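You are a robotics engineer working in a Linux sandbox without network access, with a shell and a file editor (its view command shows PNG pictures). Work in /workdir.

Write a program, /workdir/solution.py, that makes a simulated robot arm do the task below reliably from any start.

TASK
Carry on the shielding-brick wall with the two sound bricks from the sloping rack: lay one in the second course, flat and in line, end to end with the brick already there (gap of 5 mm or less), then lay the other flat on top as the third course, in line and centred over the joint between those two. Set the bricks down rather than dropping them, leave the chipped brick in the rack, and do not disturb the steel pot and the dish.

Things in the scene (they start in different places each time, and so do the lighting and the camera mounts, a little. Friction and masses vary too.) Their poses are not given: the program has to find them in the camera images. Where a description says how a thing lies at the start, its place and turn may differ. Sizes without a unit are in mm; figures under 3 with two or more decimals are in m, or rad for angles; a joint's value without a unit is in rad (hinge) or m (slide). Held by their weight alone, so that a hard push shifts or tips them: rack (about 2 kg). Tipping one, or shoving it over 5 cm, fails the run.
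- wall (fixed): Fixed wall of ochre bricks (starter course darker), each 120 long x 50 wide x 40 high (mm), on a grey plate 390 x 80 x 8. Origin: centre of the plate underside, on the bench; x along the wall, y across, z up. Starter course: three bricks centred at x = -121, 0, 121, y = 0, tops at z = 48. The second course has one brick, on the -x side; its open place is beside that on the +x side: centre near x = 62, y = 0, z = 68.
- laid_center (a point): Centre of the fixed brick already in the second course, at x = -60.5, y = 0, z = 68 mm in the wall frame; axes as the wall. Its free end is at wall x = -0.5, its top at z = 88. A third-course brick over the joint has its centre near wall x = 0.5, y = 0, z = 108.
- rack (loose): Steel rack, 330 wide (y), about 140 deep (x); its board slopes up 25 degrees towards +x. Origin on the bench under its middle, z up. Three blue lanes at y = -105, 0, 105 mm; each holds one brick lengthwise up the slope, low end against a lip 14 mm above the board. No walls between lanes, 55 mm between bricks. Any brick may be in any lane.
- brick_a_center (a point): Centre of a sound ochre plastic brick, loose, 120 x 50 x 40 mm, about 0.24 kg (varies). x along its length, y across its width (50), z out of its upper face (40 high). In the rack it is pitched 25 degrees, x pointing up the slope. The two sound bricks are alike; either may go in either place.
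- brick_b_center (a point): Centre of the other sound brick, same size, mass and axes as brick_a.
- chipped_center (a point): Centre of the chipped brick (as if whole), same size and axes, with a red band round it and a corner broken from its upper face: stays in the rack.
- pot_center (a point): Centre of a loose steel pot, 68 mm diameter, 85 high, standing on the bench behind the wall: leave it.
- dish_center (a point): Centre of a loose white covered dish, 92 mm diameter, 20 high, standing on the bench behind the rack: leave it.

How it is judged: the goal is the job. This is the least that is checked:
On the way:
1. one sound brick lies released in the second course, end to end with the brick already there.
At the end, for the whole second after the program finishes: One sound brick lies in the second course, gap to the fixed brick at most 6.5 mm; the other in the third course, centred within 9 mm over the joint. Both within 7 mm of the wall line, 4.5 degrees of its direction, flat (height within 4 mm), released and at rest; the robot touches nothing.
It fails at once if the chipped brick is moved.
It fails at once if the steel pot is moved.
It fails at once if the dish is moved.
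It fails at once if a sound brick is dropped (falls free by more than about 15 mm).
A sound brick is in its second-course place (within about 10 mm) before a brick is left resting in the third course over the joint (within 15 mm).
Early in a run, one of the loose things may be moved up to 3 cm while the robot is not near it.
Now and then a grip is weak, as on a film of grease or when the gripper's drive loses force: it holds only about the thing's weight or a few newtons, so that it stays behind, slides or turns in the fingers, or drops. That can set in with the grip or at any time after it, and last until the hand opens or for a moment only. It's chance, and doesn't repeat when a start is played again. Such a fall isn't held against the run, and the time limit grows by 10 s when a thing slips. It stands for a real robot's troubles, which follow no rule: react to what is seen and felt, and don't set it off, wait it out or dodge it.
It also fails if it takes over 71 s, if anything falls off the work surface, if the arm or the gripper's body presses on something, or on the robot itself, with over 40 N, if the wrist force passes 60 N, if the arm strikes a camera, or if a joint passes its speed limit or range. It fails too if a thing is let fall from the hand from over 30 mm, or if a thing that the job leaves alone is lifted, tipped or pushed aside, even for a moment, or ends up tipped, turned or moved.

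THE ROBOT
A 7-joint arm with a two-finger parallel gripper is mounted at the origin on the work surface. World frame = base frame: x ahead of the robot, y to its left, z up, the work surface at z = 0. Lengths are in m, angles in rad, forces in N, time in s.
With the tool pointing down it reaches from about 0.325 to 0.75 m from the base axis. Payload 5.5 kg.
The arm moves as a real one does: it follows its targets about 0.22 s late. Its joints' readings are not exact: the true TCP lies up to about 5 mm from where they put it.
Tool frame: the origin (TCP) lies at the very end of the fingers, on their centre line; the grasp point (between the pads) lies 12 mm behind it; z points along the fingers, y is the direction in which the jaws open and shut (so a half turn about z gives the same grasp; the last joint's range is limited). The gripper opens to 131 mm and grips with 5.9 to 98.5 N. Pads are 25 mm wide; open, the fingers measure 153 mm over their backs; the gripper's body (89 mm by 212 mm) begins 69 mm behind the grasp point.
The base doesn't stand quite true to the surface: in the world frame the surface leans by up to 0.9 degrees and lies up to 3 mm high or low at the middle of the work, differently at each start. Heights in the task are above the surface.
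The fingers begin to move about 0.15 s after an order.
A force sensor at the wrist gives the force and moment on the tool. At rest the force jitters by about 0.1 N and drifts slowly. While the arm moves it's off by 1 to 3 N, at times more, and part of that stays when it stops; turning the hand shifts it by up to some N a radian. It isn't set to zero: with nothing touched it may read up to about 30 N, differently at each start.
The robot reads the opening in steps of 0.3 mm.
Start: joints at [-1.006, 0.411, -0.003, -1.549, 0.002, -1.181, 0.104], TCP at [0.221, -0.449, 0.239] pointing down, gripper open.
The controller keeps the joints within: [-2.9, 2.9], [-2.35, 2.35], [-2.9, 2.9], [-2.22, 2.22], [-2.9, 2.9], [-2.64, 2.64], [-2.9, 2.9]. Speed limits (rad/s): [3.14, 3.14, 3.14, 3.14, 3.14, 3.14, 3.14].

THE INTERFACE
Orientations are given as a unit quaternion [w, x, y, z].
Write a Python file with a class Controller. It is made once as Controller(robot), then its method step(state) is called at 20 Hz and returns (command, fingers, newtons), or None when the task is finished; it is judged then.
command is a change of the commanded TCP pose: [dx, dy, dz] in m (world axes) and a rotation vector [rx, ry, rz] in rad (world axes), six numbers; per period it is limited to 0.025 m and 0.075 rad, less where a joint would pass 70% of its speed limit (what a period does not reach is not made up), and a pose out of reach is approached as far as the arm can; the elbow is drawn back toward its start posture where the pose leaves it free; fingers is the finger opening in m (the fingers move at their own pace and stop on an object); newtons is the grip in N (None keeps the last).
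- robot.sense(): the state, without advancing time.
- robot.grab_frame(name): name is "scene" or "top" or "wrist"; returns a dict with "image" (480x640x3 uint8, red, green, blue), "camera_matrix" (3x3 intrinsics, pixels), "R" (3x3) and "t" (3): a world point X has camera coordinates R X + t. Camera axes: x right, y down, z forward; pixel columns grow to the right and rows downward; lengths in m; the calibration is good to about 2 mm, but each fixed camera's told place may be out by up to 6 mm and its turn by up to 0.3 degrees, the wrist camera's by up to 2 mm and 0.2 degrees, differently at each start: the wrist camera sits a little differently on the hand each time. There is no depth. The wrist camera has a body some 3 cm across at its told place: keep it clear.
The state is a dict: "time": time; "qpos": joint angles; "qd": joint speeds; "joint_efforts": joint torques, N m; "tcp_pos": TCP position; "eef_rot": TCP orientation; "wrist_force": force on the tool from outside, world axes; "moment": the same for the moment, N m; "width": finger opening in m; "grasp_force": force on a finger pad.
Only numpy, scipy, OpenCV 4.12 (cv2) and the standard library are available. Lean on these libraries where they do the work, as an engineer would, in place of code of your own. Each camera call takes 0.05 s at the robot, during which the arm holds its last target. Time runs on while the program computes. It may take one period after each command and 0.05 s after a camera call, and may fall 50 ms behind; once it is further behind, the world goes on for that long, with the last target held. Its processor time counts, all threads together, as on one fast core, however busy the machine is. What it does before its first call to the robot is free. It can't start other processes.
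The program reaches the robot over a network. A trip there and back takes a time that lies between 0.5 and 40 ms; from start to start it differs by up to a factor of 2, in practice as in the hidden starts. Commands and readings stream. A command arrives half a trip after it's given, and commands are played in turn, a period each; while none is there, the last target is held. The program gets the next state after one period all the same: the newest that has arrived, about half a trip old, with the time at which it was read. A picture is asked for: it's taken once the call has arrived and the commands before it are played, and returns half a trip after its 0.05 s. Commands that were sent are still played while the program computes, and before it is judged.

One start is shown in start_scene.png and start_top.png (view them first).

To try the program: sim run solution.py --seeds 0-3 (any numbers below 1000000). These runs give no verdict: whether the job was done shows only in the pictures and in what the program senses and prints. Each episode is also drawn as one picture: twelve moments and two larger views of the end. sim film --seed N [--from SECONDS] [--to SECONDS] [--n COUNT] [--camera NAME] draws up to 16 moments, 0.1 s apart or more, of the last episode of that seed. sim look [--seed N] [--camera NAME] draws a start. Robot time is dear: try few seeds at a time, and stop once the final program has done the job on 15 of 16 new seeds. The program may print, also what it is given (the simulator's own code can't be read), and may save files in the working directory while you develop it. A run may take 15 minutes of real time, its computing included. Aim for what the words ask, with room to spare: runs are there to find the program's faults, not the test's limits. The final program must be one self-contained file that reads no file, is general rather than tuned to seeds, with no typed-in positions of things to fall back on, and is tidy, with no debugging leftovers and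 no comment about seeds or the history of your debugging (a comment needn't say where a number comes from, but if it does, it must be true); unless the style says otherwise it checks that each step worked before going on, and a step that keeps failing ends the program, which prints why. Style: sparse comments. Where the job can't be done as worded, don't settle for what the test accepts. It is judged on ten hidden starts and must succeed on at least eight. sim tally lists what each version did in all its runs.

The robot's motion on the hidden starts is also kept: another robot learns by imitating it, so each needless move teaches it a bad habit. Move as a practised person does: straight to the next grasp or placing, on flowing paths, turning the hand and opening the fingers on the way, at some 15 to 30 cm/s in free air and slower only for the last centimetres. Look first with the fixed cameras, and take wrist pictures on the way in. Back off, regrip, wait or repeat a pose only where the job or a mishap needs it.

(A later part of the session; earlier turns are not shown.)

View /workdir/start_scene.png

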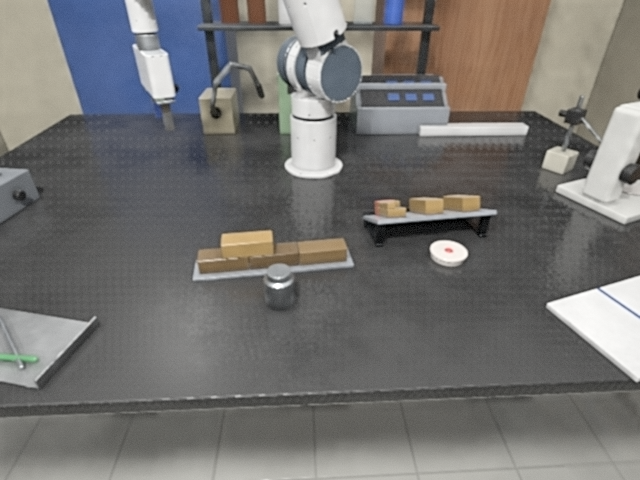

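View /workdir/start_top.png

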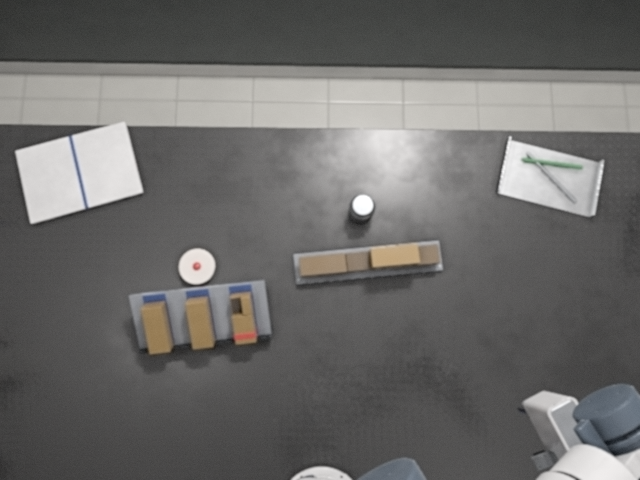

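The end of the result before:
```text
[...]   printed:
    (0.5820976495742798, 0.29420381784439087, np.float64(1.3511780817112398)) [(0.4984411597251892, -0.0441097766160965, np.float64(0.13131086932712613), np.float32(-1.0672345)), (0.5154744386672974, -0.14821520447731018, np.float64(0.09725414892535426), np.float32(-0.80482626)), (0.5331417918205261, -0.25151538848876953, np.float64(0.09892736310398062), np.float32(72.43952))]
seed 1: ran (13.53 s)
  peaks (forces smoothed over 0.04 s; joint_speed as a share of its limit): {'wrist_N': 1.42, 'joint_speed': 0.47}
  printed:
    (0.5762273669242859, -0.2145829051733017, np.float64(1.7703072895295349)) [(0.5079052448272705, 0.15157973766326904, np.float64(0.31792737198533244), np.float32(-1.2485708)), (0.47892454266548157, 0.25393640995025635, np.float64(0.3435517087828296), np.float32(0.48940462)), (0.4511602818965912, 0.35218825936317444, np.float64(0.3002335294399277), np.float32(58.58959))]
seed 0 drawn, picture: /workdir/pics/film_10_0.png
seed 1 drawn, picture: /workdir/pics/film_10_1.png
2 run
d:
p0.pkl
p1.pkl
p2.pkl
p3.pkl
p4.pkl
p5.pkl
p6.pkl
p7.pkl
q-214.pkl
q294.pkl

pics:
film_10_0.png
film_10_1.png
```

```bash
cd /workdir; cat > v3.py <<'E'
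import pickle,cv2,numpy as np,sys
from scipy.spatial.transform import Rotation as Ro
np.set_printoptions(precision=4,suppress=True,linewidth=200)
log,fr=pickle.load(open(sys.argv[1],'rb'))
L=[]
for tag,n,a,f,b in fr[2:]:
    im=f['image'][...,::-1].copy();cv2.putText(im,tag,(5,20),0,.7,(0,0,255),2);L.append(im)
    if n=='wrist':
        C=-f['R'].T@f['t']
        o=lambda s:Ro.from_quat(s['eef_rot'],scalar_first=True).inv().apply(C-s['tcp_pos'])
        print(tag,a['time'],b['time'],o(a),o(b),f.keys())
cv2.imwrite('T.png',np.vstack([np.hstack(L[i:i+3]) for i in (0,3,6,9)]))
for st,p,q in log[::5]: print(round(st['time'],3),st['qpos'],st['tcp_pos'],p-st['tcp_pos'],st['wrist_force'].round(1),st['moment'].round(2),round(st['width'],4))
E
python3 v3.py d/q-214.pkl
```

View /workdir/T.png

View /workdir/pics/film_10_1.png

```text
mov 2.3583 2.4083 [ 0.0677 -0.0258 -0.1822] [ 0.0658 -0.0128 -0.1851] dict_keys(['image', 'camera_matrix', 'R', 't'])
mov 2.7583 2.8083 [ 0.0677 -0.0258 -0.1822] [ 0.0658 -0.0175 -0.185 ] dict_keys(['image', 'camera_matrix', 'R', 't'])
mov 3.1083 3.1583 [ 0.0677 -0.0258 -0.1822] [ 0.0659 -0.0216 -0.184 ] dict_keys(['image', 'camera_matrix', 'R', 't'])
b12 3.7583 3.8167 [ 0.0677 -0.0257 -0.1822] [ 0.0677 -0.0258 -0.1822] dict_keys(['image', 'camera_matrix', 'R', 't'])
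b6 5.3167 5.3667 [ 0.0677 -0.0258 -0.1822] [ 0.0676 -0.0256 -0.1824] dict_keys(['image', 'camera_matrix', 'R', 't'])
bv 7.3667 7.4167 [ 0.0677 -0.0258 -0.1822] [ 0.0676 -0.0258 -0.1824] dict_keys(['image', 'camera_matrix', 'R', 't'])
mov 8.9167 8.9667 [ 0.0677 -0.0258 -0.1822] [ 0.0598 -0.0354 -0.1827] dict_keys(['image', 'camera_matrix', 'R', 't'])
mov 9.4667 9.525 [ 0.069  -0.0249 -0.1822] [ 0.0598 -0.0305 -0.1826] dict_keys(['image', 'camera_matrix', 'R', 't'])
w20 10.525 10.575 [ 0.0677 -0.0258 -0.1822] [ 0.0677 -0.0262 -0.1818] dict_keys(['image', 'camera_matrix', 'R', 't'])
w11 12.075 12.125 [ 0.0677 -0.0258 -0.1822] [ 0.0677 -0.0258 -0.1828] dict_keys(['image', 'camera_matrix', 'R', 't'])
0.0 [-1.0064  0.4183 -0.0021 -1.556   0.0028 -1.1811  0.1039] [ 0.2192 -0.4445  0.2327] [ 0.0002  0.0005 -0.    ] [  2.7 -16.9  -7.7] [ 0.04  0.   -0.  ] 0.131
0.358 [-1.0061  0.4164 -0.0023 -1.557   0.0026 -1.1791  0.1025] [ 0.2195 -0.445   0.2334] [ 0.0064  0.0167 -0.0022] [  2.3 -17.5  -7.7] [-0.03  0.05 -0.  ] 0.1166
0.608 [-0.9799  0.3792 -0.0024 -1.6048  0.0108 -1.1476  0.0818] [ 0.2286 -0.4303  0.2357] [ 0.0119  0.0371 -0.0077] [  2.9 -16.8  -7.5] [ 0.01  0.04 -0.01] 0.0854
0.858 [-0.9244  0.3159 -0.0044 -1.7019  0.0294 -1.0883  0.0435] [ 0.2431 -0.3962  0.2335] [ 0.0183  0.0534 -0.0103] [  2.  -17.1  -7.8] [ 0.02  0.11 -0.05] 0.0849
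1.108 [-0.8391  0.2321 -0.0046 -1.8279  0.0544 -1.0097 -0.0024] [ 0.2626 -0.3475  0.2297] [ 0.0244  0.0664 -0.0121] [  2.  -16.6  -7.6] [ 0.06  0.17 -0.07] 0.0849
1.358 [-0.7244  0.1393  0.0052 -1.9629  0.0813 -0.9205 -0.0404] [ 0.287  -0.2877  0.2245] [ 0.0285  0.0755 -0.0134] [  3.2 -16.6  -6.6] [ 0.07  0.25 -0.12] 0.0849
1.608 [-0.5813  0.0522  0.0328 -2.09    0.1038 -0.8237 -0.0547] [ 0.3162 -0.2198  0.2184] [ 0.0293  0.0798 -0.0141] [  2.  -14.5  -8.1] [ 0.09  0.35 -0.16] 0.0849
1.858 [-0.3648  0.0012  0.0306 -2.1822  0.1112 -0.7181 -0.0372] [ 0.3488 -0.1466  0.2122] [ 0.0263  0.078  -0.0144] [  3.4 -15.2  -4.5] [ 0.11  0.35 -0.18] 0.0849
2.108 [-0.012   0.0146 -0.1004 -2.2121  0.0992 -0.6053  0.0152] [ 0.3786 -0.0742  0.2079] [ 0.0241  0.0721 -0.0164] [  2.2 -15.6  -7.1] [ 0.03  0.53 -0.22] 0.0849
2.358 [ 0.2841  0.0677 -0.1973 -2.216   0.0774 -0.4971  0.062 ] [ 0.4051 -0.0072  0.2015] [ 0.0215  0.0628 -0.0153] [  2.7 -15.7  -6.5] [-0.    0.59 -0.25] 0.0849
2.658 [ 0.4545  0.1223 -0.2151 -2.2157  0.0471 -0.4026  0.0926] [0.4277 0.0513 0.1954] [ 0.0175  0.0491 -0.0134] [  2.8 -15.7  -6. ] [-0.05  0.63 -0.25] 0.0849
2.958 [ 0.5356  0.174  -0.1973 -2.2058  0.0134 -0.3355  0.1065] [0.446  0.096  0.1893] [ 0.0107  0.0323 -0.0098] [  1.8 -16.   -6.7] [-0.1   0.65 -0.26] 0.0849
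3.258 [ 0.5786  0.2132 -0.1888 -2.1878 -0.0001 -0.301   0.1042] [0.4579 0.1238 0.1851] [ 0.0019  0.0118 -0.0063] [  3.1 -15.2  -7.3] [-0.1   0.67 -0.26] 0.0849
3.508 [ 0.5942  0.2237 -0.189  -2.18   -0.0002 -0.2943  0.0942] [0.4608 0.1328 0.1845] [-0.001   0.0028 -0.0058] [  2.3 -15.1  -7. ] [-0.12  0.68 -0.25] 0.0849
3.758 [ 0.6045  0.2286 -0.2027 -2.1746  0.013  -0.2941  0.0839] [0.4613 0.132  0.1846] [-0.0013  0.0037 -0.0063] [  2.7 -15.5  -7.5] [-0.14  0.69 -0.27] 0.0849
4.067 [ 0.6116  0.2363 -0.2124 -2.17    0.0274 -0.2925  0.0711] [0.4615 0.1318 0.1831] [ 0.0034  0.0056 -0.0161] [  2.3 -15.3  -6.9] [-0.16  0.71 -0.27] 0.0849
4.317 [ 0.6033  0.2701 -0.2112 -2.168   0.0529 -0.2607  0.0459] [0.4666 0.1317 0.1724] [ 0.007   0.0085 -0.0249] [  2.8 -16.5  -6.7] [-0.2   0.68 -0.3 ] 0.0849
4.567 [ 0.5751  0.3227 -0.1858 -2.166   0.0862 -0.2109  0.0122] [0.4749 0.1357 0.1534] [ 0.0065  0.0071 -0.0233] [  3.  -15.6  -6.8] [-0.14  0.68 -0.26] 0.0849
4.817 [ 0.5515  0.3681 -0.1648 -2.1626  0.1147 -0.1689 -0.0173] [0.482  0.1381 0.1368] [ 0.0018  0.0054 -0.0124] [  2.7 -15.5  -7.1] [-0.14  0.67 -0.27] 0.0849
5.067 [ 0.5458  0.3854 -0.1602 -2.1583  0.1341 -0.1551 -0.037 ] [0.4848 0.1394 0.131 ] [-0.0009  0.0042 -0.0067] [  2.4 -15.9  -6.8] [-0.14  0.68 -0.27] 0.0849
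5.317 [ 0.5458  0.3891 -0.1602 -2.154   0.1488 -0.1547 -0.0514] [0.4856 0.1407 0.1302] [-0.0017  0.0029 -0.0055] [  2.5 -15.5  -6.5] [-0.14  0.67 -0.26] 0.0849
5.617 [ 0.5521  0.3915 -0.1705 -2.142   0.1588 -0.1715 -0.061 ] [0.4856 0.1397 0.1311] [0.0007 0.0047 0.0022] [  1.9 -15.6  -7.2] [-0.15  0.7  -0.27] 0.0849
5.867 [ 0.5588  0.3918 -0.1848 -2.0757  0.1477 -0.2828 -0.0499] [0.4873 0.1415 0.139 ] [0.0038 0.0045 0.0114] [  2.5 -15.8  -7.2] [-0.14  0.64 -0.27] 0.0849
6.117 [ 0.5493  0.3973 -0.1862 -1.9532  0.1133 -0.4823 -0.0225] [0.4918 0.1429 0.1556] [0.0053 0.0051 0.0159] [  2.6 -15.6  -7.1] [-0.16  0.54 -0.28] 0.0849
6.367 [ 0.5111  0.4185 -0.155  -1.7993  0.0812 -0.7155  0.0013] [0.4977 0.1448 0.1757] [0.0051 0.0051 0.0159] [  2.4 -15.5  -7.7] [-0.11  0.41 -0.27] 0.0849
6.617 [ 0.4665  0.454  -0.1105 -1.6465  0.0561 -0.9299  0.0193] [0.5031 0.1467 0.195 ] [0.0036 0.0045 0.0109] [  2.8 -15.3  -7.4] [-0.09  0.27 -0.26] 0.0849
6.867 [ 0.432   0.4869 -0.0715 -1.5341  0.038  -1.0791  0.0326] [0.5069 0.1479 0.2087] [0.001  0.0037 0.0013] [  3.5 -15.   -7.1] [-0.08  0.18 -0.26] 0.0849
7.117 [ 0.4157  0.4972 -0.0498 -1.4956  0.0261 -1.1322  0.0409] [0.5083 0.1479 0.2142] [-0.0004  0.0036 -0.0042] [  2.6 -15.3  -7. ] [-0.07  0.14 -0.26] 0.0849
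7.367 [ 0.4082  0.4971 -0.0399 -1.4917  0.0202 -1.1401  0.045 ] [0.5088 0.1474 0.2149] [-0.0008  0.0038 -0.0049] [  2.6 -15.7  -7.1] [-0.08  0.15 -0.26] 0.0849
7.667 [ 0.4026  0.4971 -0.0349 -1.4918  0.0174 -1.1409  0.0529] [0.5094 0.1463 0.2147] [ 0.0007 -0.0069 -0.005 ] [  2.8 -16.   -7.3] [-0.06  0.15 -0.26] 0.0849
7.917 [ 0.3881  0.4972 -0.0409 -1.4918  0.0183 -1.1408  0.0926] [0.5117 0.1359 0.2151] [ 0.0032 -0.0222 -0.0063] [  2.2 -15.5  -6.8] [-0.02  0.15 -0.25] 0.0849
8.167 [ 0.3581  0.4998 -0.072  -1.4885  0.0338 -1.1406  0.1727] [0.5157 0.1088 0.2166] [ 0.0058 -0.031  -0.009 ] [  3.3 -15.8  -7.2] [-0.02  0.16 -0.25] 0.0849
8.417 [ 0.3143  0.5149 -0.1079 -1.4752  0.0529 -1.1403  0.2854] [0.5226 0.0738 0.2153] [ 0.0067 -0.0386 -0.0091] [  3.2 -15.7  -6.3] [-0.01  0.16 -0.22] 0.0849
8.667 [ 0.2572  0.5381 -0.1453 -1.4501  0.0743 -1.1423  0.4212] [0.5317 0.0321 0.2139] [ 0.0059 -0.0424 -0.0092] [  2.3 -15.7  -7.6] [ 0.01  0.14 -0.19] 0.0849
8.917 [ 0.1901  0.5688 -0.1777 -1.4125  0.0951 -1.1539  0.5707] [ 0.5399 -0.013   0.2123] [ 0.0059 -0.0421 -0.009 ] [  1.7 -15.9  -7.8] [ 0.03  0.11 -0.14] 0.0849
9.217 [ 0.1154  0.6055 -0.2014 -1.3626  0.1131 -1.1719  0.7315] [ 0.5483 -0.0592  0.2106] [ 0.005  -0.0362 -0.0087] [  3.1 -16.3  -6.6] [ 0.06  0.08 -0.08] 0.0849
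9.467 [ 0.0485  0.6389 -0.2117 -1.3129  0.1228 -1.1916  0.8706] [ 0.5551 -0.0979  0.2091] [ 0.004  -0.0298 -0.0083] [  2.4 -16.4  -7.5] [ 0.05  0.05 -0.02] 0.0849
9.775 [-0.0143  0.6687 -0.2128 -1.2645  0.1257 -1.212   1.0005] [ 0.5606 -0.1328  0.2082] [ 0.0023 -0.0155 -0.008 ] [  2.1 -17.4  -6.6] [0.04 0.03 0.02] 0.0849
10.025 [-0.0553  0.6833 -0.205  -1.2376  0.124  -1.2245  1.0798] [ 0.5631 -0.1527  0.2076] [ 0.0008 -0.0011 -0.0076] [  2.6 -17.3  -7.1] [0.02 0.02 0.05] 0.0849
10.275 [-0.0762  0.6856 -0.1796 -1.2328  0.1069 -1.2278  1.1159] [ 0.5651 -0.1572  0.2053] [-0.0012  0.0034 -0.0053] [  2.6 -17.4  -7.3] [0.05 0.02 0.07] 0.0849
10.525 [-0.0892  0.6808 -0.1552 -1.2379  0.0896 -1.2278  1.1307] [ 0.5656 -0.1576  0.2041] [-0.0016  0.0038 -0.0048] [  2.5 -16.9  -7.1] [ 0.06 -0.    0.07] 0.0849
10.825 [-0.1012  0.6701 -0.1327 -1.2525  0.0738 -1.2188  1.1414] [ 0.5654 -0.158   0.2036] [-0.0015  0.0042 -0.023 ] [  2.4 -16.5  -6.6] [0.06 0.   0.07] 0.0849
11.075 [-0.1094  0.6736 -0.1163 -1.2861  0.0648 -1.1729  1.1473] [ 0.5669 -0.1584  0.1892] [-0.003   0.0046 -0.0409] [  2.  -17.   -5.3] [ 0.04 -0.01  0.07] 0.0849
11.325 [-0.117   0.705  -0.101  -1.3322  0.059  -1.102   1.1516] [ 0.5655 -0.1579  0.1549] [-0.0016  0.0041 -0.0355] [  2.3 -16.1  -7.2] [0.05 0.01 0.07] 0.0849
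11.575 [-0.1244  0.7317 -0.087  -1.3679  0.0523 -1.0405  1.1565] [ 0.5651 -0.1579  0.1271] [-0.0012  0.0041 -0.0171] [  2.3 -17.1  -7.7] [0.06 0.01 0.07] 0.0849
11.825 [-0.1317  0.7384 -0.0738 -1.3835  0.043  -1.0164  1.1632] [ 0.5654 -0.1581  0.1174] [-0.0015  0.0043 -0.0074] [  2.4 -17.1  -7.2] [0.06 0.   0.07] 0.0849
```

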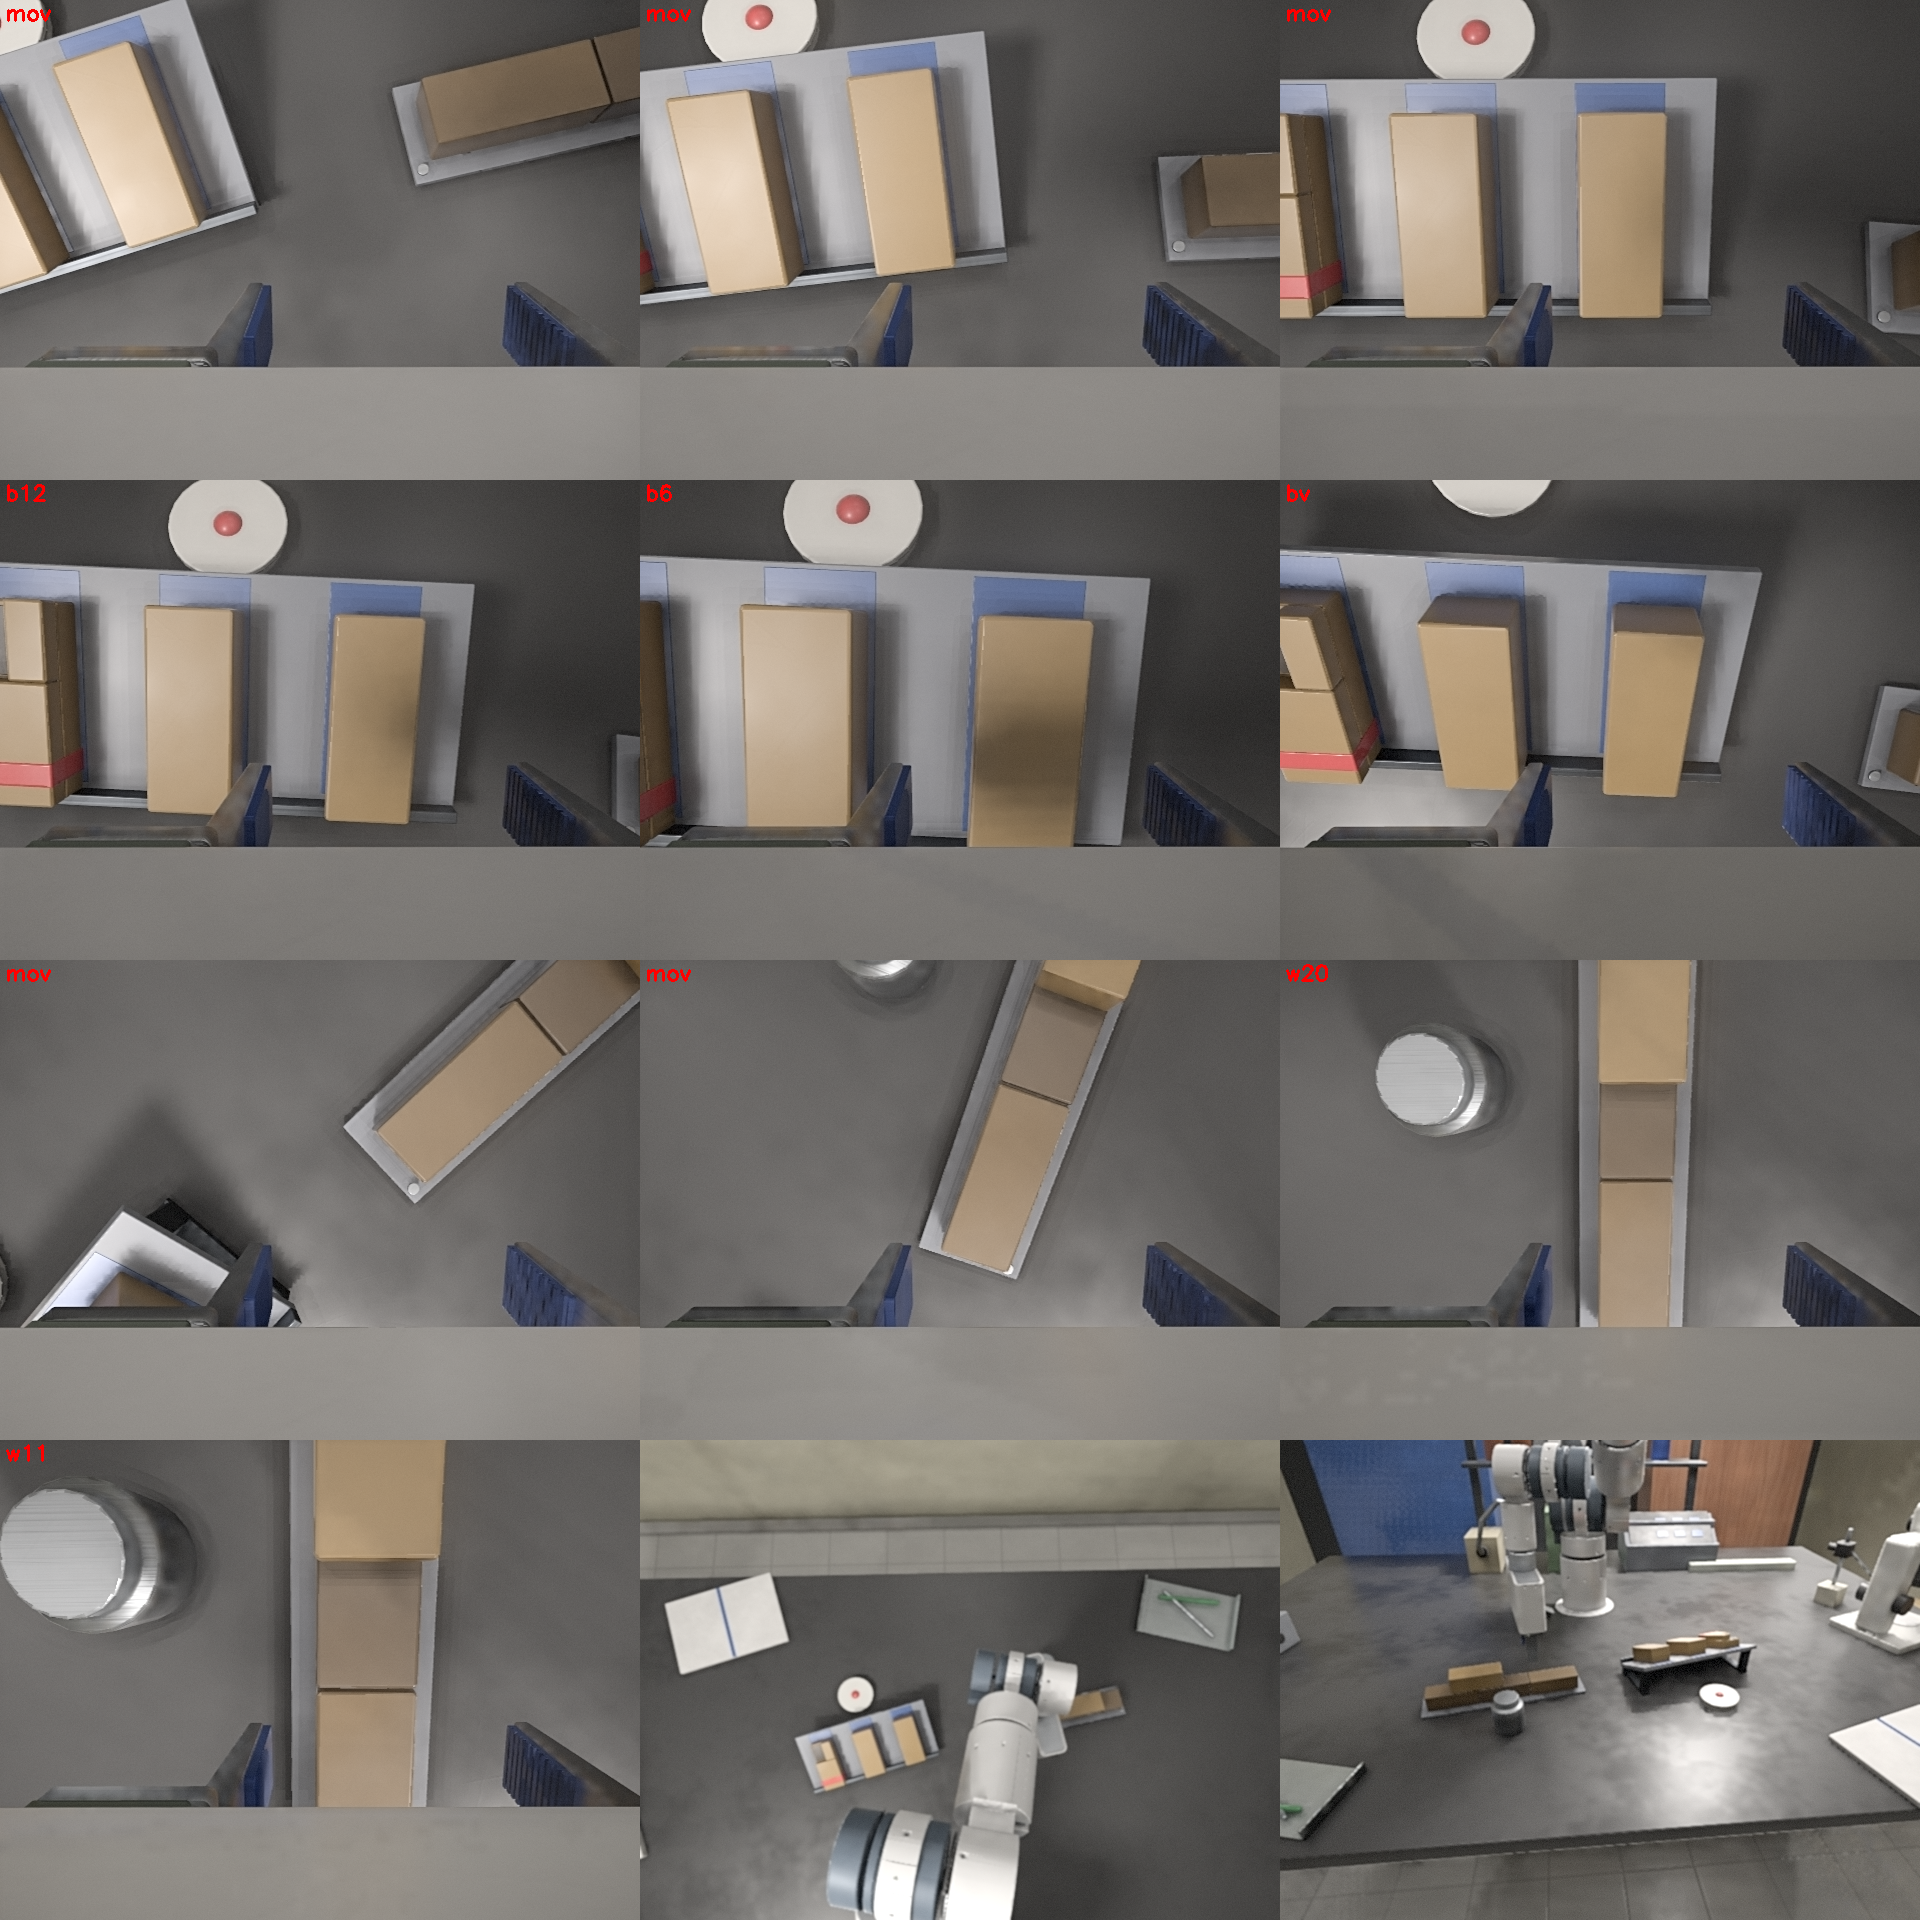

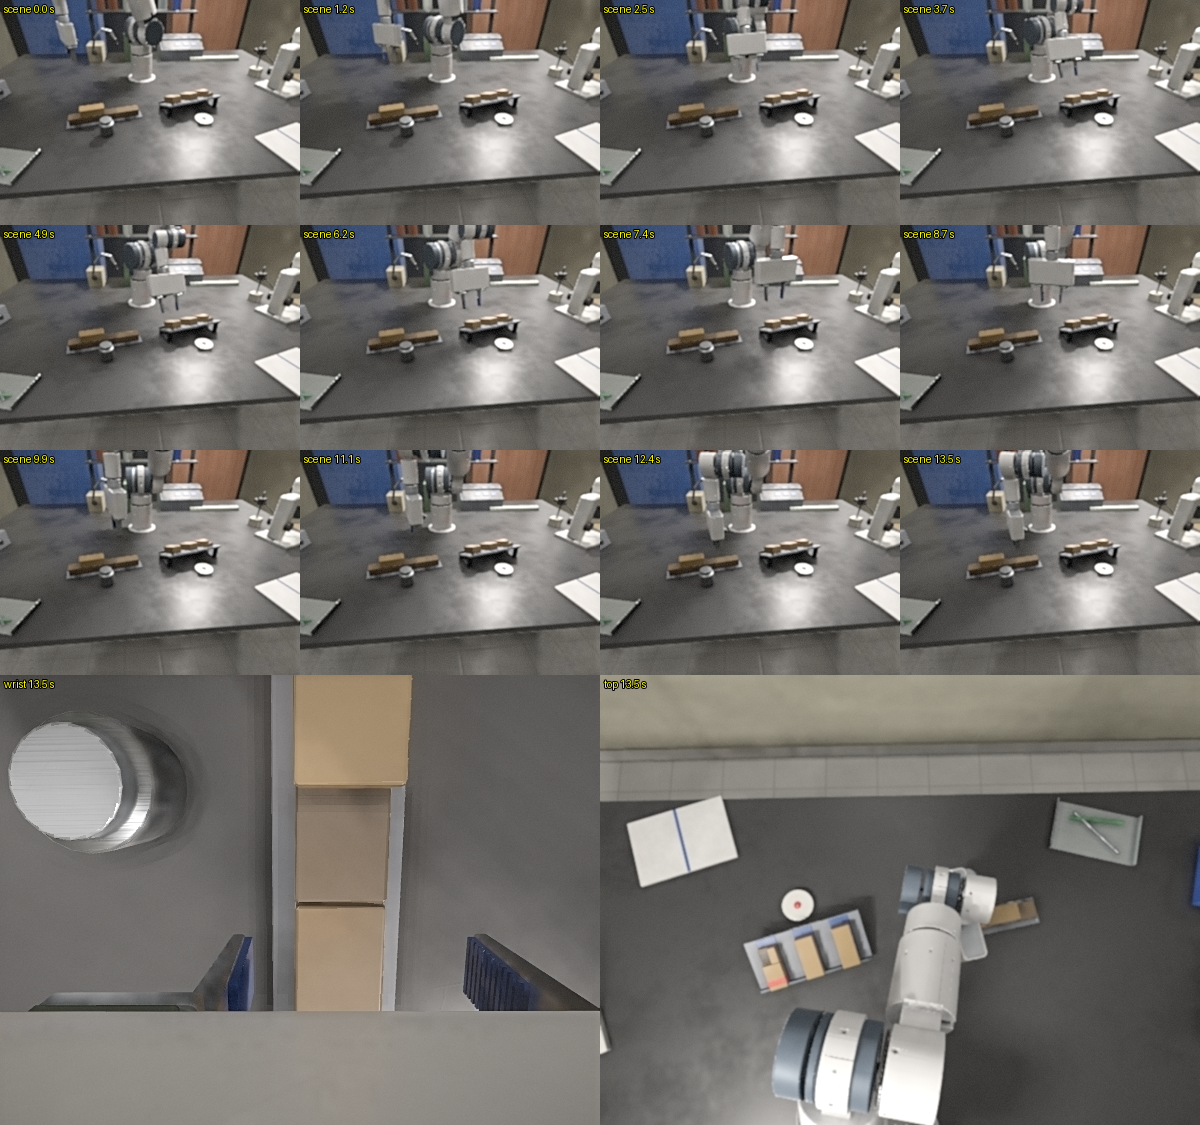

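```bash
cd /workdir; cat > k.py <<'E'
import pickle,numpy as np
from scipy.spatial.transform import Rotation as Ro
from scipy.optimize import least_squares
import matplotlib
E
python3 k.py; cat > k.py <<'E'
import pickle,numpy as np,itertools
from scipy.spatial.transform import Rotation as Ro
from scipy.optimize import least_squares
np.set_printoptions(precision=4,suppress=True,linewidth=200)
logs=[pickle.load(open(f,'rb'))[0] for f in('d/q-214.pkl','d/q294.pkl')]
S=[l[0] for g in logs for l in g]
Q=np.array([s['qpos'] for s in S]);P=np.array([s['tcp_pos'] for s in S]);RR=Ro.from_quat([s['eef_rot'] for s in S],scalar_first=True)
best=[]
for sg in itertools.product([1,-1],repeat=7):
    R=Ro.identity(len(Q));Rs=[]
    for i in range(7):
        R=R*Ro.from_euler('zy'[i%2],(sg[i]*Q[:,i])[:,None]);Rs.append(R)
    D=R.inv()*RR;best.append(((D*D.mean().inv()).magnitude().std(),sg,D.mean().as_rotvec(),Rs))
best.sort(key=lambda b:b[0]);print([b[:3] for b in best[:3]])
Rs=best[0][3]
A=np.concatenate([np.tile(np.eye(3),(len(Q),1,1))]+[r.as_matrix() for r in Rs],2).reshape(-1,24)
for idx in ([2,11,17,23],[2,9,10,11,15,16,17,18,21,22,23,3,4]):
  x=np.linalg.lstsq(A[:,idx],P.ravel(),rcond=None)[0];print(dict(zip(idx,x.round(4))),np.abs(A[:,idx]@x-P.ravel()).max())
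for g in logs:
    t=np.array([l[0]['time'] for l in g]);p=np.array([l[1] for l in g]);a=np.array([l[0]['tcp_pos'] for l in g])
    Rc=Ro.from_quat([l[2] for l in g]);Ra=Ro.from_quat([l[0]['eef_rot'] for l in g],scalar_first=True)
    for i in list(range(0,14))+list(range(60,102))+list(range(len(g)-30,len(g))): print(i,round(t[i],3),(p[i]*1000).round(1),((a[i]-p[i])*1000).round(1),np.degrees((Ra[i]*Rc[i].inv()).as_rotvec()).round(2))
E
python3 k.py
```

```text
[(np.float64(1.0095735610979645e-16), (1, 1, 1, -1, 1, -1, 1), array([ 0.    , -0.    ,  3.1416])), (np.float64(0.07129612732820993), (1, 1, -1, -1, 1, -1, 1), array([ 0.052 ,  0.1376, -2.9924])), (np.float64(0.13171749736553148), (1, -1, 1, 1, 1, 1, 1), array([-0.5276,  0.0339,  3.0968]))]
{2: np.float64(0.3315), 11: np.float64(0.3928), 17: np.float64(0.3671), 23: np.float64(0.3099)} 0.05421120451375078
{2: np.float64(0.3554), 9: np.float64(0.0), 10: np.float64(-0.0977), 11: np.float64(0.4363), 15: np.float64(0.0), 16: np.float64(-0.0742), 17: np.float64(0.3494), 18: np.float64(0.0), 21: np.float64(0.0), 22: np.float64(0.0), 23: np.float64(0.3842), 3: np.float64(0.0), 4: np.float64(0.1194)} 1.1102230246251565e-15
0 0.0 [ 219.4 -444.1  232.7] [-0.2 -0.5  0. ] [ 0.01  0.02 -0.07]
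1 0.158 [ 220.  -442.7  232.6] [-0.8 -1.9  0.2] [ 0.03  0.08 -0.27]
2 0.208 [ 220.9 -440.3  232.3] [-1.8 -4.4  0.6] [ 0.05  0.18 -0.6 ]
3 0.258 [ 222.3 -437.2  232. ] [-3.1 -7.6  0.9] [ 0.11  0.32 -1.04]
4 0.308 [ 223.9 -433.1  231.7] [ -4.7 -11.5   1.2] [ 0.2   0.5  -1.59]
5 0.358 [ 225.9 -428.3  231.2] [ -6.4 -16.7   2.2] [ 0.15  0.64 -2.16]
6 0.408 [ 228.3 -422.7  230.7] [ -7.8 -21.7   3.6] [ 0.04  0.75 -2.67]
7 0.458 [ 230.9 -416.4  230.1] [ -9.1 -26.2   4.9] [-0.02  0.9  -3.13]
8 0.508 [ 233.8 -409.3  229.5] [-10.3 -30.    6. ] [-0.01  1.   -3.63]
9 0.558 [ 237.  -401.6  228.7] [-11.1 -33.6   6.9] [ 0.02  1.07 -4.11]
10 0.608 [ 240.5 -393.2  228. ] [-11.9 -37.1   7.7] [ 0.06  1.16 -4.57]
11 0.658 [ 244.2 -384.2  227.1] [-13.2 -40.6   8.5] [ 0.09  1.28 -5.05]
12 0.708 [ 248.2 -374.6  226.2] [-14.7 -44.1   9.1] [ 0.14  1.42 -5.54]
13 0.758 [ 252.4 -364.5  225.3] [-16.  -47.4   9.5] [ 0.19  1.55 -6.  ]
60 3.258 [459.8 135.6 178.8] [ -1.9 -11.8   6.3] [ 0.42 -0.38 -1.18]
61 3.308 [459.8 135.6 178.8] [-1.  -9.6  6. ] [ 0.37 -0.47 -0.85]
62 3.358 [459.8 135.6 178.8] [-0.3 -7.5  5.9] [ 0.33 -0.55 -0.54]
63 3.408 [459.8 135.6 178.8] [ 0.2 -5.7  5.8] [ 0.28 -0.62 -0.25]
64 3.458 [459.8 135.6 178.8] [ 0.7 -4.2  5.8] [ 0.23 -0.67  0.01]
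65 3.508 [459.8 135.6 178.8] [ 1.  -2.8  5.8] [ 0.18 -0.72  0.26]
66 3.558 [459.8 135.6 178.8] [ 1.2 -2.2  5.8] [ 0.19 -0.75  0.33]
67 3.608 [459.8 135.6 178.8] [ 1.2 -2.6  5.8] [ 0.21 -0.74  0.24]
68 3.658 [459.8 135.6 178.8] [ 1.3 -3.1  5.8] [ 0.22 -0.75  0.15]
69 3.708 [459.8 135.6 178.8] [ 1.4 -3.5  5.8] [ 0.23 -0.77  0.1 ]
70 3.758 [459.9 135.7 178.4] [ 1.3 -3.7  6.3] [ 0.24 -0.78  0.07]
71 3.867 [460.4 135.8 177.2] [ 1.  -3.9  7.5] [ 0.26 -0.81  0.03]
72 3.917 [461.2 136.1 175.5] [ 0.3 -4.2  9.3] [ 0.27 -0.82  0.02]
73 3.967 [462.3 136.4 173.1] [-0.7 -4.6 11.5] [ 0.27 -0.81  0.02]
74 4.017 [463.5 136.8 170.3] [-2.1 -5.1 13.8] [ 0.25 -0.77  0.01]
75 4.067 [465.  137.3 167. ] [-3.4 -5.6 16.1] [ 0.24 -0.73  0.  ]
76 4.117 [466.6 137.9 163.4] [-4.4 -5.6 18.5] [ 0.25 -0.75  0.03]
77 4.167 [468.2 138.4 159.6] [-5.3 -5.4 20.6] [ 0.26 -0.78  0.09]
78 4.217 [470.  139.  155.6] [-6.1 -5.7 22.4] [ 0.24 -0.79  0.1 ]
79 4.267 [471.8 139.6 151.6] [-6.6 -7.  23.8] [ 0.21 -0.8  -0.01]
80 4.317 [473.6 140.2 147.5] [-7.  -8.5 24.9] [ 0.18 -0.8  -0.15]
81 4.367 [475.4 140.8 143.5] [-7.3 -8.6 25.3] [ 0.17 -0.78 -0.16]
82 4.417 [477.1 141.3 139.7] [-7.3 -8.  25.4] [ 0.19 -0.77 -0.11]
83 4.467 [478.6 141.9 136.1] [-7.2 -7.6 25.1] [ 0.2  -0.75 -0.07]
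84 4.517 [480.1 142.3 132.9] [-6.9 -7.2 24.4] [ 0.21 -0.74 -0.05]
85 4.567 [481.3 142.8 130. ] [-6.5 -7.1 23.3] [ 0.21 -0.72 -0.06]
86 4.617 [482.4 143.1 127.7] [-5.9 -6.9 21.9] [ 0.21 -0.71 -0.06]
87 4.667 [483.2 143.4 125.9] [-5.1 -6.6 20. ] [ 0.21 -0.71 -0.06]
88 4.717 [483.7 143.5 124.8] [-4.1 -6.3 17.8] [ 0.21 -0.7  -0.06]
89 4.767 [483.8 143.6 124.4] [-3.  -5.9 15.1] [ 0.22 -0.7  -0.06]
90 4.817 [483.8 143.6 124.4] [-1.8 -5.4 12.4] [ 0.22 -0.69 -0.06]
91 4.867 [483.8 143.6 124.4] [-0.9 -5.1 10.3] [ 0.22 -0.69 -0.06]
92 4.917 [483.8 143.6 124.4] [-0.2 -4.9  8.6] [ 0.22 -0.69 -0.06]
93 4.967 [483.8 143.6 124.4] [ 0.3 -4.7  7.6] [ 0.23 -0.7  -0.05]
94 5.017 [483.8 143.6 124.4] [ 0.7 -4.5  7. ] [ 0.24 -0.72 -0.05]
95 5.067 [483.8 143.6 124.4] [ 0.9 -4.2  6.7] [ 0.25 -0.74 -0.03]
96 5.117 [483.8 143.6 124.4] [ 1.1 -3.9  6.4] [ 0.28 -0.75 -0.01]
97 5.167 [483.8 143.6 124.4] [ 1.3 -3.7  6.2] [ 0.29 -0.75 -0.  ]
98 5.217 [483.8 143.6 124.4] [ 1.4 -3.4  6.1] [ 0.32 -0.76  0.01]
99 5.267 [483.8 143.6 124.4] [ 1.6 -3.1  5.9] [ 0.34 -0.76  0.02]
100 5.317 [483.9 143.6 124.7] [ 1.7 -2.9  5.5] [ 0.39 -0.85  0.04]
101 5.417 [484.1 143.7 125.5] [ 1.8 -2.9  4.7] [ 0.47 -1.12  0.02]
200 10.525 [ 563.9 -153.8  199.3] [ 1.6 -3.8  4.8] [-0.76  0.03  0.02]
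201 10.625 [ 563.9 -153.8  197.5] [ 1.  -4.   7.6] [-0.76  0.02 -0.01]
202 10.675 [ 563.9 -153.8  194.5] [ 0.9 -4.  10.9] [-0.76 -0.   -0.03]
203 10.725 [ 563.9 -153.8  190.6] [ 1.1 -4.1 14.8] [-0.77 -0.07 -0.03]
204 10.775 [ 563.9 -153.8  185.9] [ 1.4 -4.2 19. ] [-0.78 -0.12 -0.04]
205 10.825 [ 563.9 -153.8  180.6] [ 1.5 -4.2 23. ] [-0.79 -0.15 -0.04]
206 10.875 [ 563.9 -153.8  174.6] [ 1.5 -4.2 26.9] [-0.79 -0.17 -0.04]
207 10.925 [ 563.9 -153.8  168.3] [ 1.6 -4.1 30.8] [-0.78 -0.23 -0.04]
208 10.975 [ 563.9 -153.8  161.7] [ 2.  -4.2 34.9] [-0.8  -0.37 -0.04]
209 11.025 [ 563.9 -153.8  155. ] [ 2.6 -4.4 38.7] [-0.84 -0.52 -0.04]
210 11.075 [ 563.9 -153.8  148.3] [ 3.  -4.6 40.9] [-0.86 -0.59 -0.04]
211 11.125 [ 563.9 -153.8  141.7] [ 2.7 -4.5 41.2] [-0.84 -0.51 -0.05]
212 11.175 [ 563.9 -153.8  135.4] [ 2.3 -4.3 40.5] [-0.81 -0.39 -0.04]
213 11.225 [ 563.9 -153.8  129.4] [ 1.9 -4.1 39.2] [-0.79 -0.29 -0.04]
214 11.275 [ 563.9 -153.8  124.1] [ 1.7 -4.1 37.6] [-0.78 -0.22 -0.04]
215 11.325 [ 563.9 -153.8  119.4] [ 1.6 -4.1 35.5] [-0.78 -0.17 -0.04]
216 11.375 [ 563.9 -153.8  115.5] [ 1.5 -4.2 32.9] [-0.78 -0.15 -0.04]
217 11.425 [ 563.9 -153.8  112.5] [ 1.4 -4.2 29.8] [-0.78 -0.13 -0.04]
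218 11.475 [ 563.9 -153.8  110.7] [ 1.4 -4.2 26. ] [-0.77 -0.11 -0.04]
219 11.525 [ 563.9 -153.8  110. ] [ 1.3 -4.1 21.5] [-0.77 -0.1  -0.04]
220 11.575 [ 563.9 -153.8  110. ] [ 1.2 -4.1 17.1] [-0.77 -0.09 -0.04]
221 11.625 [ 563.9 -153.8  110. ] [ 1.1 -4.1 13.5] [-0.77 -0.08 -0.04]
222 11.675 [ 563.9 -153.8  110. ] [ 1.1 -4.1 10.8] [-0.77 -0.07 -0.04]
223 11.725 [ 563.9 -153.8  110. ] [ 1.1 -4.1  9.1] [-0.77 -0.09 -0.04]
224 11.775 [ 563.9 -153.8  110. ] [ 1.3 -4.2  8. ] [-0.78 -0.12 -0.04]
225 11.825 [ 563.9 -153.8  110. ] [ 1.5 -4.3  7.4] [-0.79 -0.15 -0.04]
226 11.875 [ 563.9 -153.8  110. ] [ 1.5 -4.3  6.8] [-0.79 -0.14 -0.04]
227 11.925 [ 563.9 -153.8  110. ] [ 1.3 -4.2  6. ] [-0.78 -0.1  -0.04]
228 11.975 [ 563.9 -153.8  110. ] [ 1.1 -4.2  5.4] [-0.78 -0.07 -0.04]
229 12.025 [ 563.9 -153.8  110. ] [ 0.9 -4.2  4.9] [-0.77 -0.03 -0.04]
0 0.0 [ 221.4 -447.1  234.9] [-0.2 -0.3  0. ] [ 0.01  0.02 -0.06]
1 0.15 [ 221.9 -446.2  234.8] [-0.8 -1.3  0.2] [ 0.04  0.08 -0.23]
2 0.2 [ 222.8 -444.6  234.5] [-1.7 -3.   0.5] [ 0.08  0.17 -0.51]
3 0.25 [ 224.1 -442.4  234.2] [-3.  -5.2  0.8] [ 0.15  0.3  -0.89]
4 0.3 [ 225.6 -439.6  233.8] [-4.5 -7.9  1.1] [ 0.25  0.46 -1.36]
5 0.35 [ 227.5 -436.3  233.4] [ -6.2 -11.5   1.9] [ 0.27  0.61 -1.87]
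6 0.4 [ 229.7 -432.5  232.8] [ -7.7 -15.5   3.2] [ 0.18  0.71 -2.33]
7 0.45 [ 232.2 -428.1  232.2] [ -9.3 -18.2   4.2] [ 0.19  0.87 -2.74]
8 0.5 [ 234.9 -423.3  231.5] [-11.1 -20.6   5. ] [ 0.24  1.04 -3.14]
9 0.55 [ 238.  -418.   230.8] [-12.4 -22.7   5.7] [ 0.31  1.15 -3.57]
10 0.6 [ 241.2 -412.3  230. ] [-13.4 -24.8   6.3] [ 0.39  1.25 -3.98]
11 0.65 [ 244.8 -406.1  229.1] [-14.6 -27.    6.9] [ 0.45  1.36 -4.37]
12 0.7 [ 248.5 -399.5  228.2] [-15.8 -29.2   7.4] [ 0.52  1.47 -4.76]
13 0.75 [ 252.5 -392.6  227.2] [-16.9 -31.2   7.8] [ 0.59  1.59 -5.13]
60 3.258 [448.  -49.6 178.8] [-4.  -5.7  4.5] [ 0.2  -0.11 -0.88]
61 3.308 [448.  -49.6 178.8] [-3.5 -4.4  3.8] [ 0.14 -0.14 -0.63]
62 3.358 [448.  -49.6 178.8] [-3.3 -3.3  3.3] [ 0.11 -0.16 -0.45]
63 3.408 [448.  -49.6 178.8] [-3.3 -2.6  2.8] [ 0.08 -0.16 -0.33]
64 3.458 [448.  -49.6 178.8] [-3.4 -2.2  2.4] [ 0.07 -0.15 -0.26]
65 3.508 [448.  -49.6 178.8] [-3.  -1.9  2.5] [ 0.05 -0.19 -0.21]
66 3.558 [448.  -49.6 178.8] [-2.3 -1.8  2.8] [ 0.04 -0.26 -0.17]
67 3.608 [448.  -49.6 178.8] [-1.7 -1.7  3.1] [ 0.03 -0.31 -0.14]
68 3.658 [448.  -49.6 178.8] [-1.4 -1.6  3.2] [ 0.02 -0.34 -0.12]
69 3.708 [448.  -49.6 178.8] [-1.2 -1.5  3.3] [ 0.02 -0.36 -0.11]
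70 3.758 [448.2 -49.6 178.4] [-1.2 -1.5  3.8] [ 0.01 -0.38 -0.1 ]
71 3.858 [448.7 -49.6 177.2] [-1.4 -1.5  5. ] [ 0.01 -0.42 -0.09]
72 3.908 [449.6 -49.5 175.5] [-2.1 -1.6  6.9] [ 0.   -0.43 -0.09]
73 3.958 [450.7 -49.3 173.1] [-3.1 -1.6  9.1] [ 0.01 -0.43 -0.07]
74 4.008 [452.  -49.2 170.3] [-4.4 -1.6 11.5] [ 0.02 -0.4  -0.05]
75 4.058 [453.5 -49.  167. ] [-5.5 -1.7 13.9] [ 0.02 -0.41 -0.05]
76 4.108 [455.1 -48.9 163.4] [-6.3 -1.8 16.3] [ 0.01 -0.44 -0.05]
77 4.158 [456.9 -48.7 159.6] [-7.2 -1.8 18.4] [ 0.01 -0.45 -0.03]
78 4.208 [458.7 -48.5 155.6] [-8.2 -1.8 20.1] [-0.01 -0.44 -0.02]
79 4.258 [460.6 -48.3 151.6] [-9.1 -2.4 21.5] [-0.02 -0.43 -0.07]
80 4.308 [462.5 -48.  147.5] [-10.   -3.4  22.5] [-0.05 -0.42 -0.18]
81 4.358 [464.4 -47.8 143.5] [-10.2  -3.2  22.9] [-0.04 -0.4  -0.15]
82 4.408 [466.1 -47.7 139.7] [-10.   -2.7  23.1] [-0.03 -0.39 -0.11]
83 4.458 [467.8 -47.5 136.1] [-9.7 -2.4 22.8] [-0.01 -0.38 -0.07]
84 4.508 [469.3 -47.3 132.9] [-9.4 -2.2 22.1] [-0.   -0.37 -0.06]
85 4.558 [470.6 -47.2 130. ] [-8.9 -2.2 21.1] [ 0.01 -0.36 -0.07]
86 4.608 [471.7 -47.  127.7] [-8.3 -2.2 19.6] [ 0.01 -0.36 -0.07]
87 4.658 [472.5 -46.9 125.9] [-7.4 -2.1 17.8] [ 0.01 -0.35 -0.08]
88 4.708 [473.1 -46.9 124.8] [-6.4 -2.  15.5] [ 0.02 -0.35 -0.08]
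89 4.758 [473.2 -46.9 124.4] [-5.2 -1.9 12.9] [ 0.02 -0.35 -0.09]
90 4.808 [473.2 -46.9 124.4] [-4.  -1.7 10.2] [ 0.02 -0.34 -0.09]
91 4.858 [473.2 -46.9 124.4] [-3.  -1.6  8.1] [ 0.03 -0.34 -0.09]
92 4.908 [473.2 -46.9 124.4] [-2.3 -1.5  6.5] [ 0.03 -0.34 -0.09]
93 4.958 [473.2 -46.9 124.4] [-1.8 -1.5  5.4] [ 0.02 -0.35 -0.09]
94 5.008 [473.2 -46.9 124.4] [-1.4 -1.4  4.8] [ 0.02 -0.37 -0.08]
95 5.058 [473.2 -46.9 124.4] [-1.1 -1.4  4.5] [ 0.01 -0.4  -0.08]
96 5.108 [473.2 -46.9 124.4] [-0.8 -1.3  4.3] [ 0.01 -0.42 -0.07]
97 5.158 [473.2 -46.9 124.4] [-0.6 -1.2  4.2] [ 0.02 -0.43 -0.06]
98 5.208 [473.2 -46.9 124.4] [-0.5 -1.1  4. ] [ 0.02 -0.43 -0.05]
99 5.258 [473.2 -46.9 124.4] [-0.4 -1.   3.9] [ 0.03 -0.43 -0.05]
100 5.308 [473.3 -46.9 124.7] [-0.4 -0.9  3.5] [ 0.05 -0.52 -0.04]
101 5.417 [473.6 -46.8 125.5] [-0.3 -0.8  2.6] [ 0.09 -0.76 -0.03]
200 10.517 [595.6 354.7 199.3] [-0.2 -0.1  2.8] [-0.4   0.15  0.06]
201 10.625 [595.6 354.7 197.5] [-1.1 -1.2  3.4] [-0.51  0.35 -0.01]
202 10.675 [595.6 354.7 194.5] [-1.2 -1.4  7. ] [-0.5   0.33 -0.03]
203 10.725 [595.6 354.7 190.6] [-1.2 -1.7 11.5] [-0.51  0.31 -0.04]
204 10.775 [595.6 354.7 185.9] [-1.  -1.7 16.1] [-0.48  0.24 -0.06]
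205 10.825 [595.6 354.7 180.6] [-0.7 -1.5 20.5] [-0.43  0.17 -0.06]
206 10.875 [595.6 354.7 174.6] [-0.6 -1.4 24.4] [-0.4   0.15 -0.06]
207 10.925 [595.6 354.7 168.3] [-0.6 -1.3 27.8] [-0.39  0.14 -0.05]
208 10.975 [595.6 354.7 161.7] [-0.6 -1.2 30.8] [-0.37  0.14 -0.05]
209 11.025 [595.6 354.7 155. ] [-0.4 -1.1 34.1] [-0.33  0.07 -0.05]
210 11.075 [595.6 354.7 148.3] [-0.  -0.9 37.1] [-0.26 -0.04 -0.06]
211 11.125 [595.6 354.7 141.7] [ 0.4 -0.7 39.7] [-0.2  -0.15 -0.06]
212 11.175 [595.6 354.7 135.4] [ 0.8 -0.5 40.7] [-0.17 -0.22 -0.06]
213 11.225 [595.6 354.7 129.4] [ 0.6 -0.6 39.7] [-0.2  -0.16 -0.06]
214 11.275 [595.6 354.7 124.1] [ 0.1 -0.8 37.4] [-0.26 -0.04 -0.06]
215 11.325 [595.6 354.7 119.4] [-0.3 -0.9 34.6] [-0.32  0.06 -0.05]
216 11.375 [595.6 354.7 115.5] [-0.5 -1.  31.4] [-0.35  0.12 -0.05]
217 11.425 [595.6 354.7 112.5] [-0.6 -1.2 28. ] [-0.38  0.15 -0.05]
218 11.475 [595.6 354.7 110.7] [-0.6 -1.2 24. ] [-0.39  0.16 -0.05]
219 11.525 [595.6 354.7 110. ] [-0.7 -1.3 19.5] [-0.4   0.17 -0.05]
220 11.575 [595.6 354.7 110. ] [-0.7 -1.3 15.1] [-0.41  0.18 -0.05]
221 11.625 [595.6 354.7 110. ] [-0.8 -1.4 11.4] [-0.41  0.19 -0.05]
222 11.675 [595.6 354.7 110. ] [-0.8 -1.4  8.7] [-0.42  0.19 -0.05]
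223 11.725 [595.6 354.7 110. ] [-0.8 -1.4  6.9] [-0.41  0.18 -0.05]
224 11.775 [595.6 354.7 110. ] [-0.6 -1.3  5.9] [-0.4   0.16 -0.05]
225 11.825 [595.6 354.7 110. ] [-0.4 -1.3  5.2] [-0.39  0.13 -0.05]
226 11.875 [595.6 354.7 110. ] [-0.5 -1.3  4.3] [-0.4   0.15 -0.05]
227 11.925 [595.6 354.7 110. ] [-0.7 -1.4  3.5] [-0.42  0.19 -0.05]
228 11.975 [595.6 354.7 110. ] [-0.9 -1.5  2.8] [-0.44  0.22 -0.05]
229 12.025 [595.6 354.7 110. ] [-1.  -1.6  2.2] [-0.46  0.25 -0.05]
Traceback (most recent call last):
  File "/workdir/k.py", line 4, in <module>
    import matplotlib
ModuleNotFoundError: No module named 'matplotlib'
```

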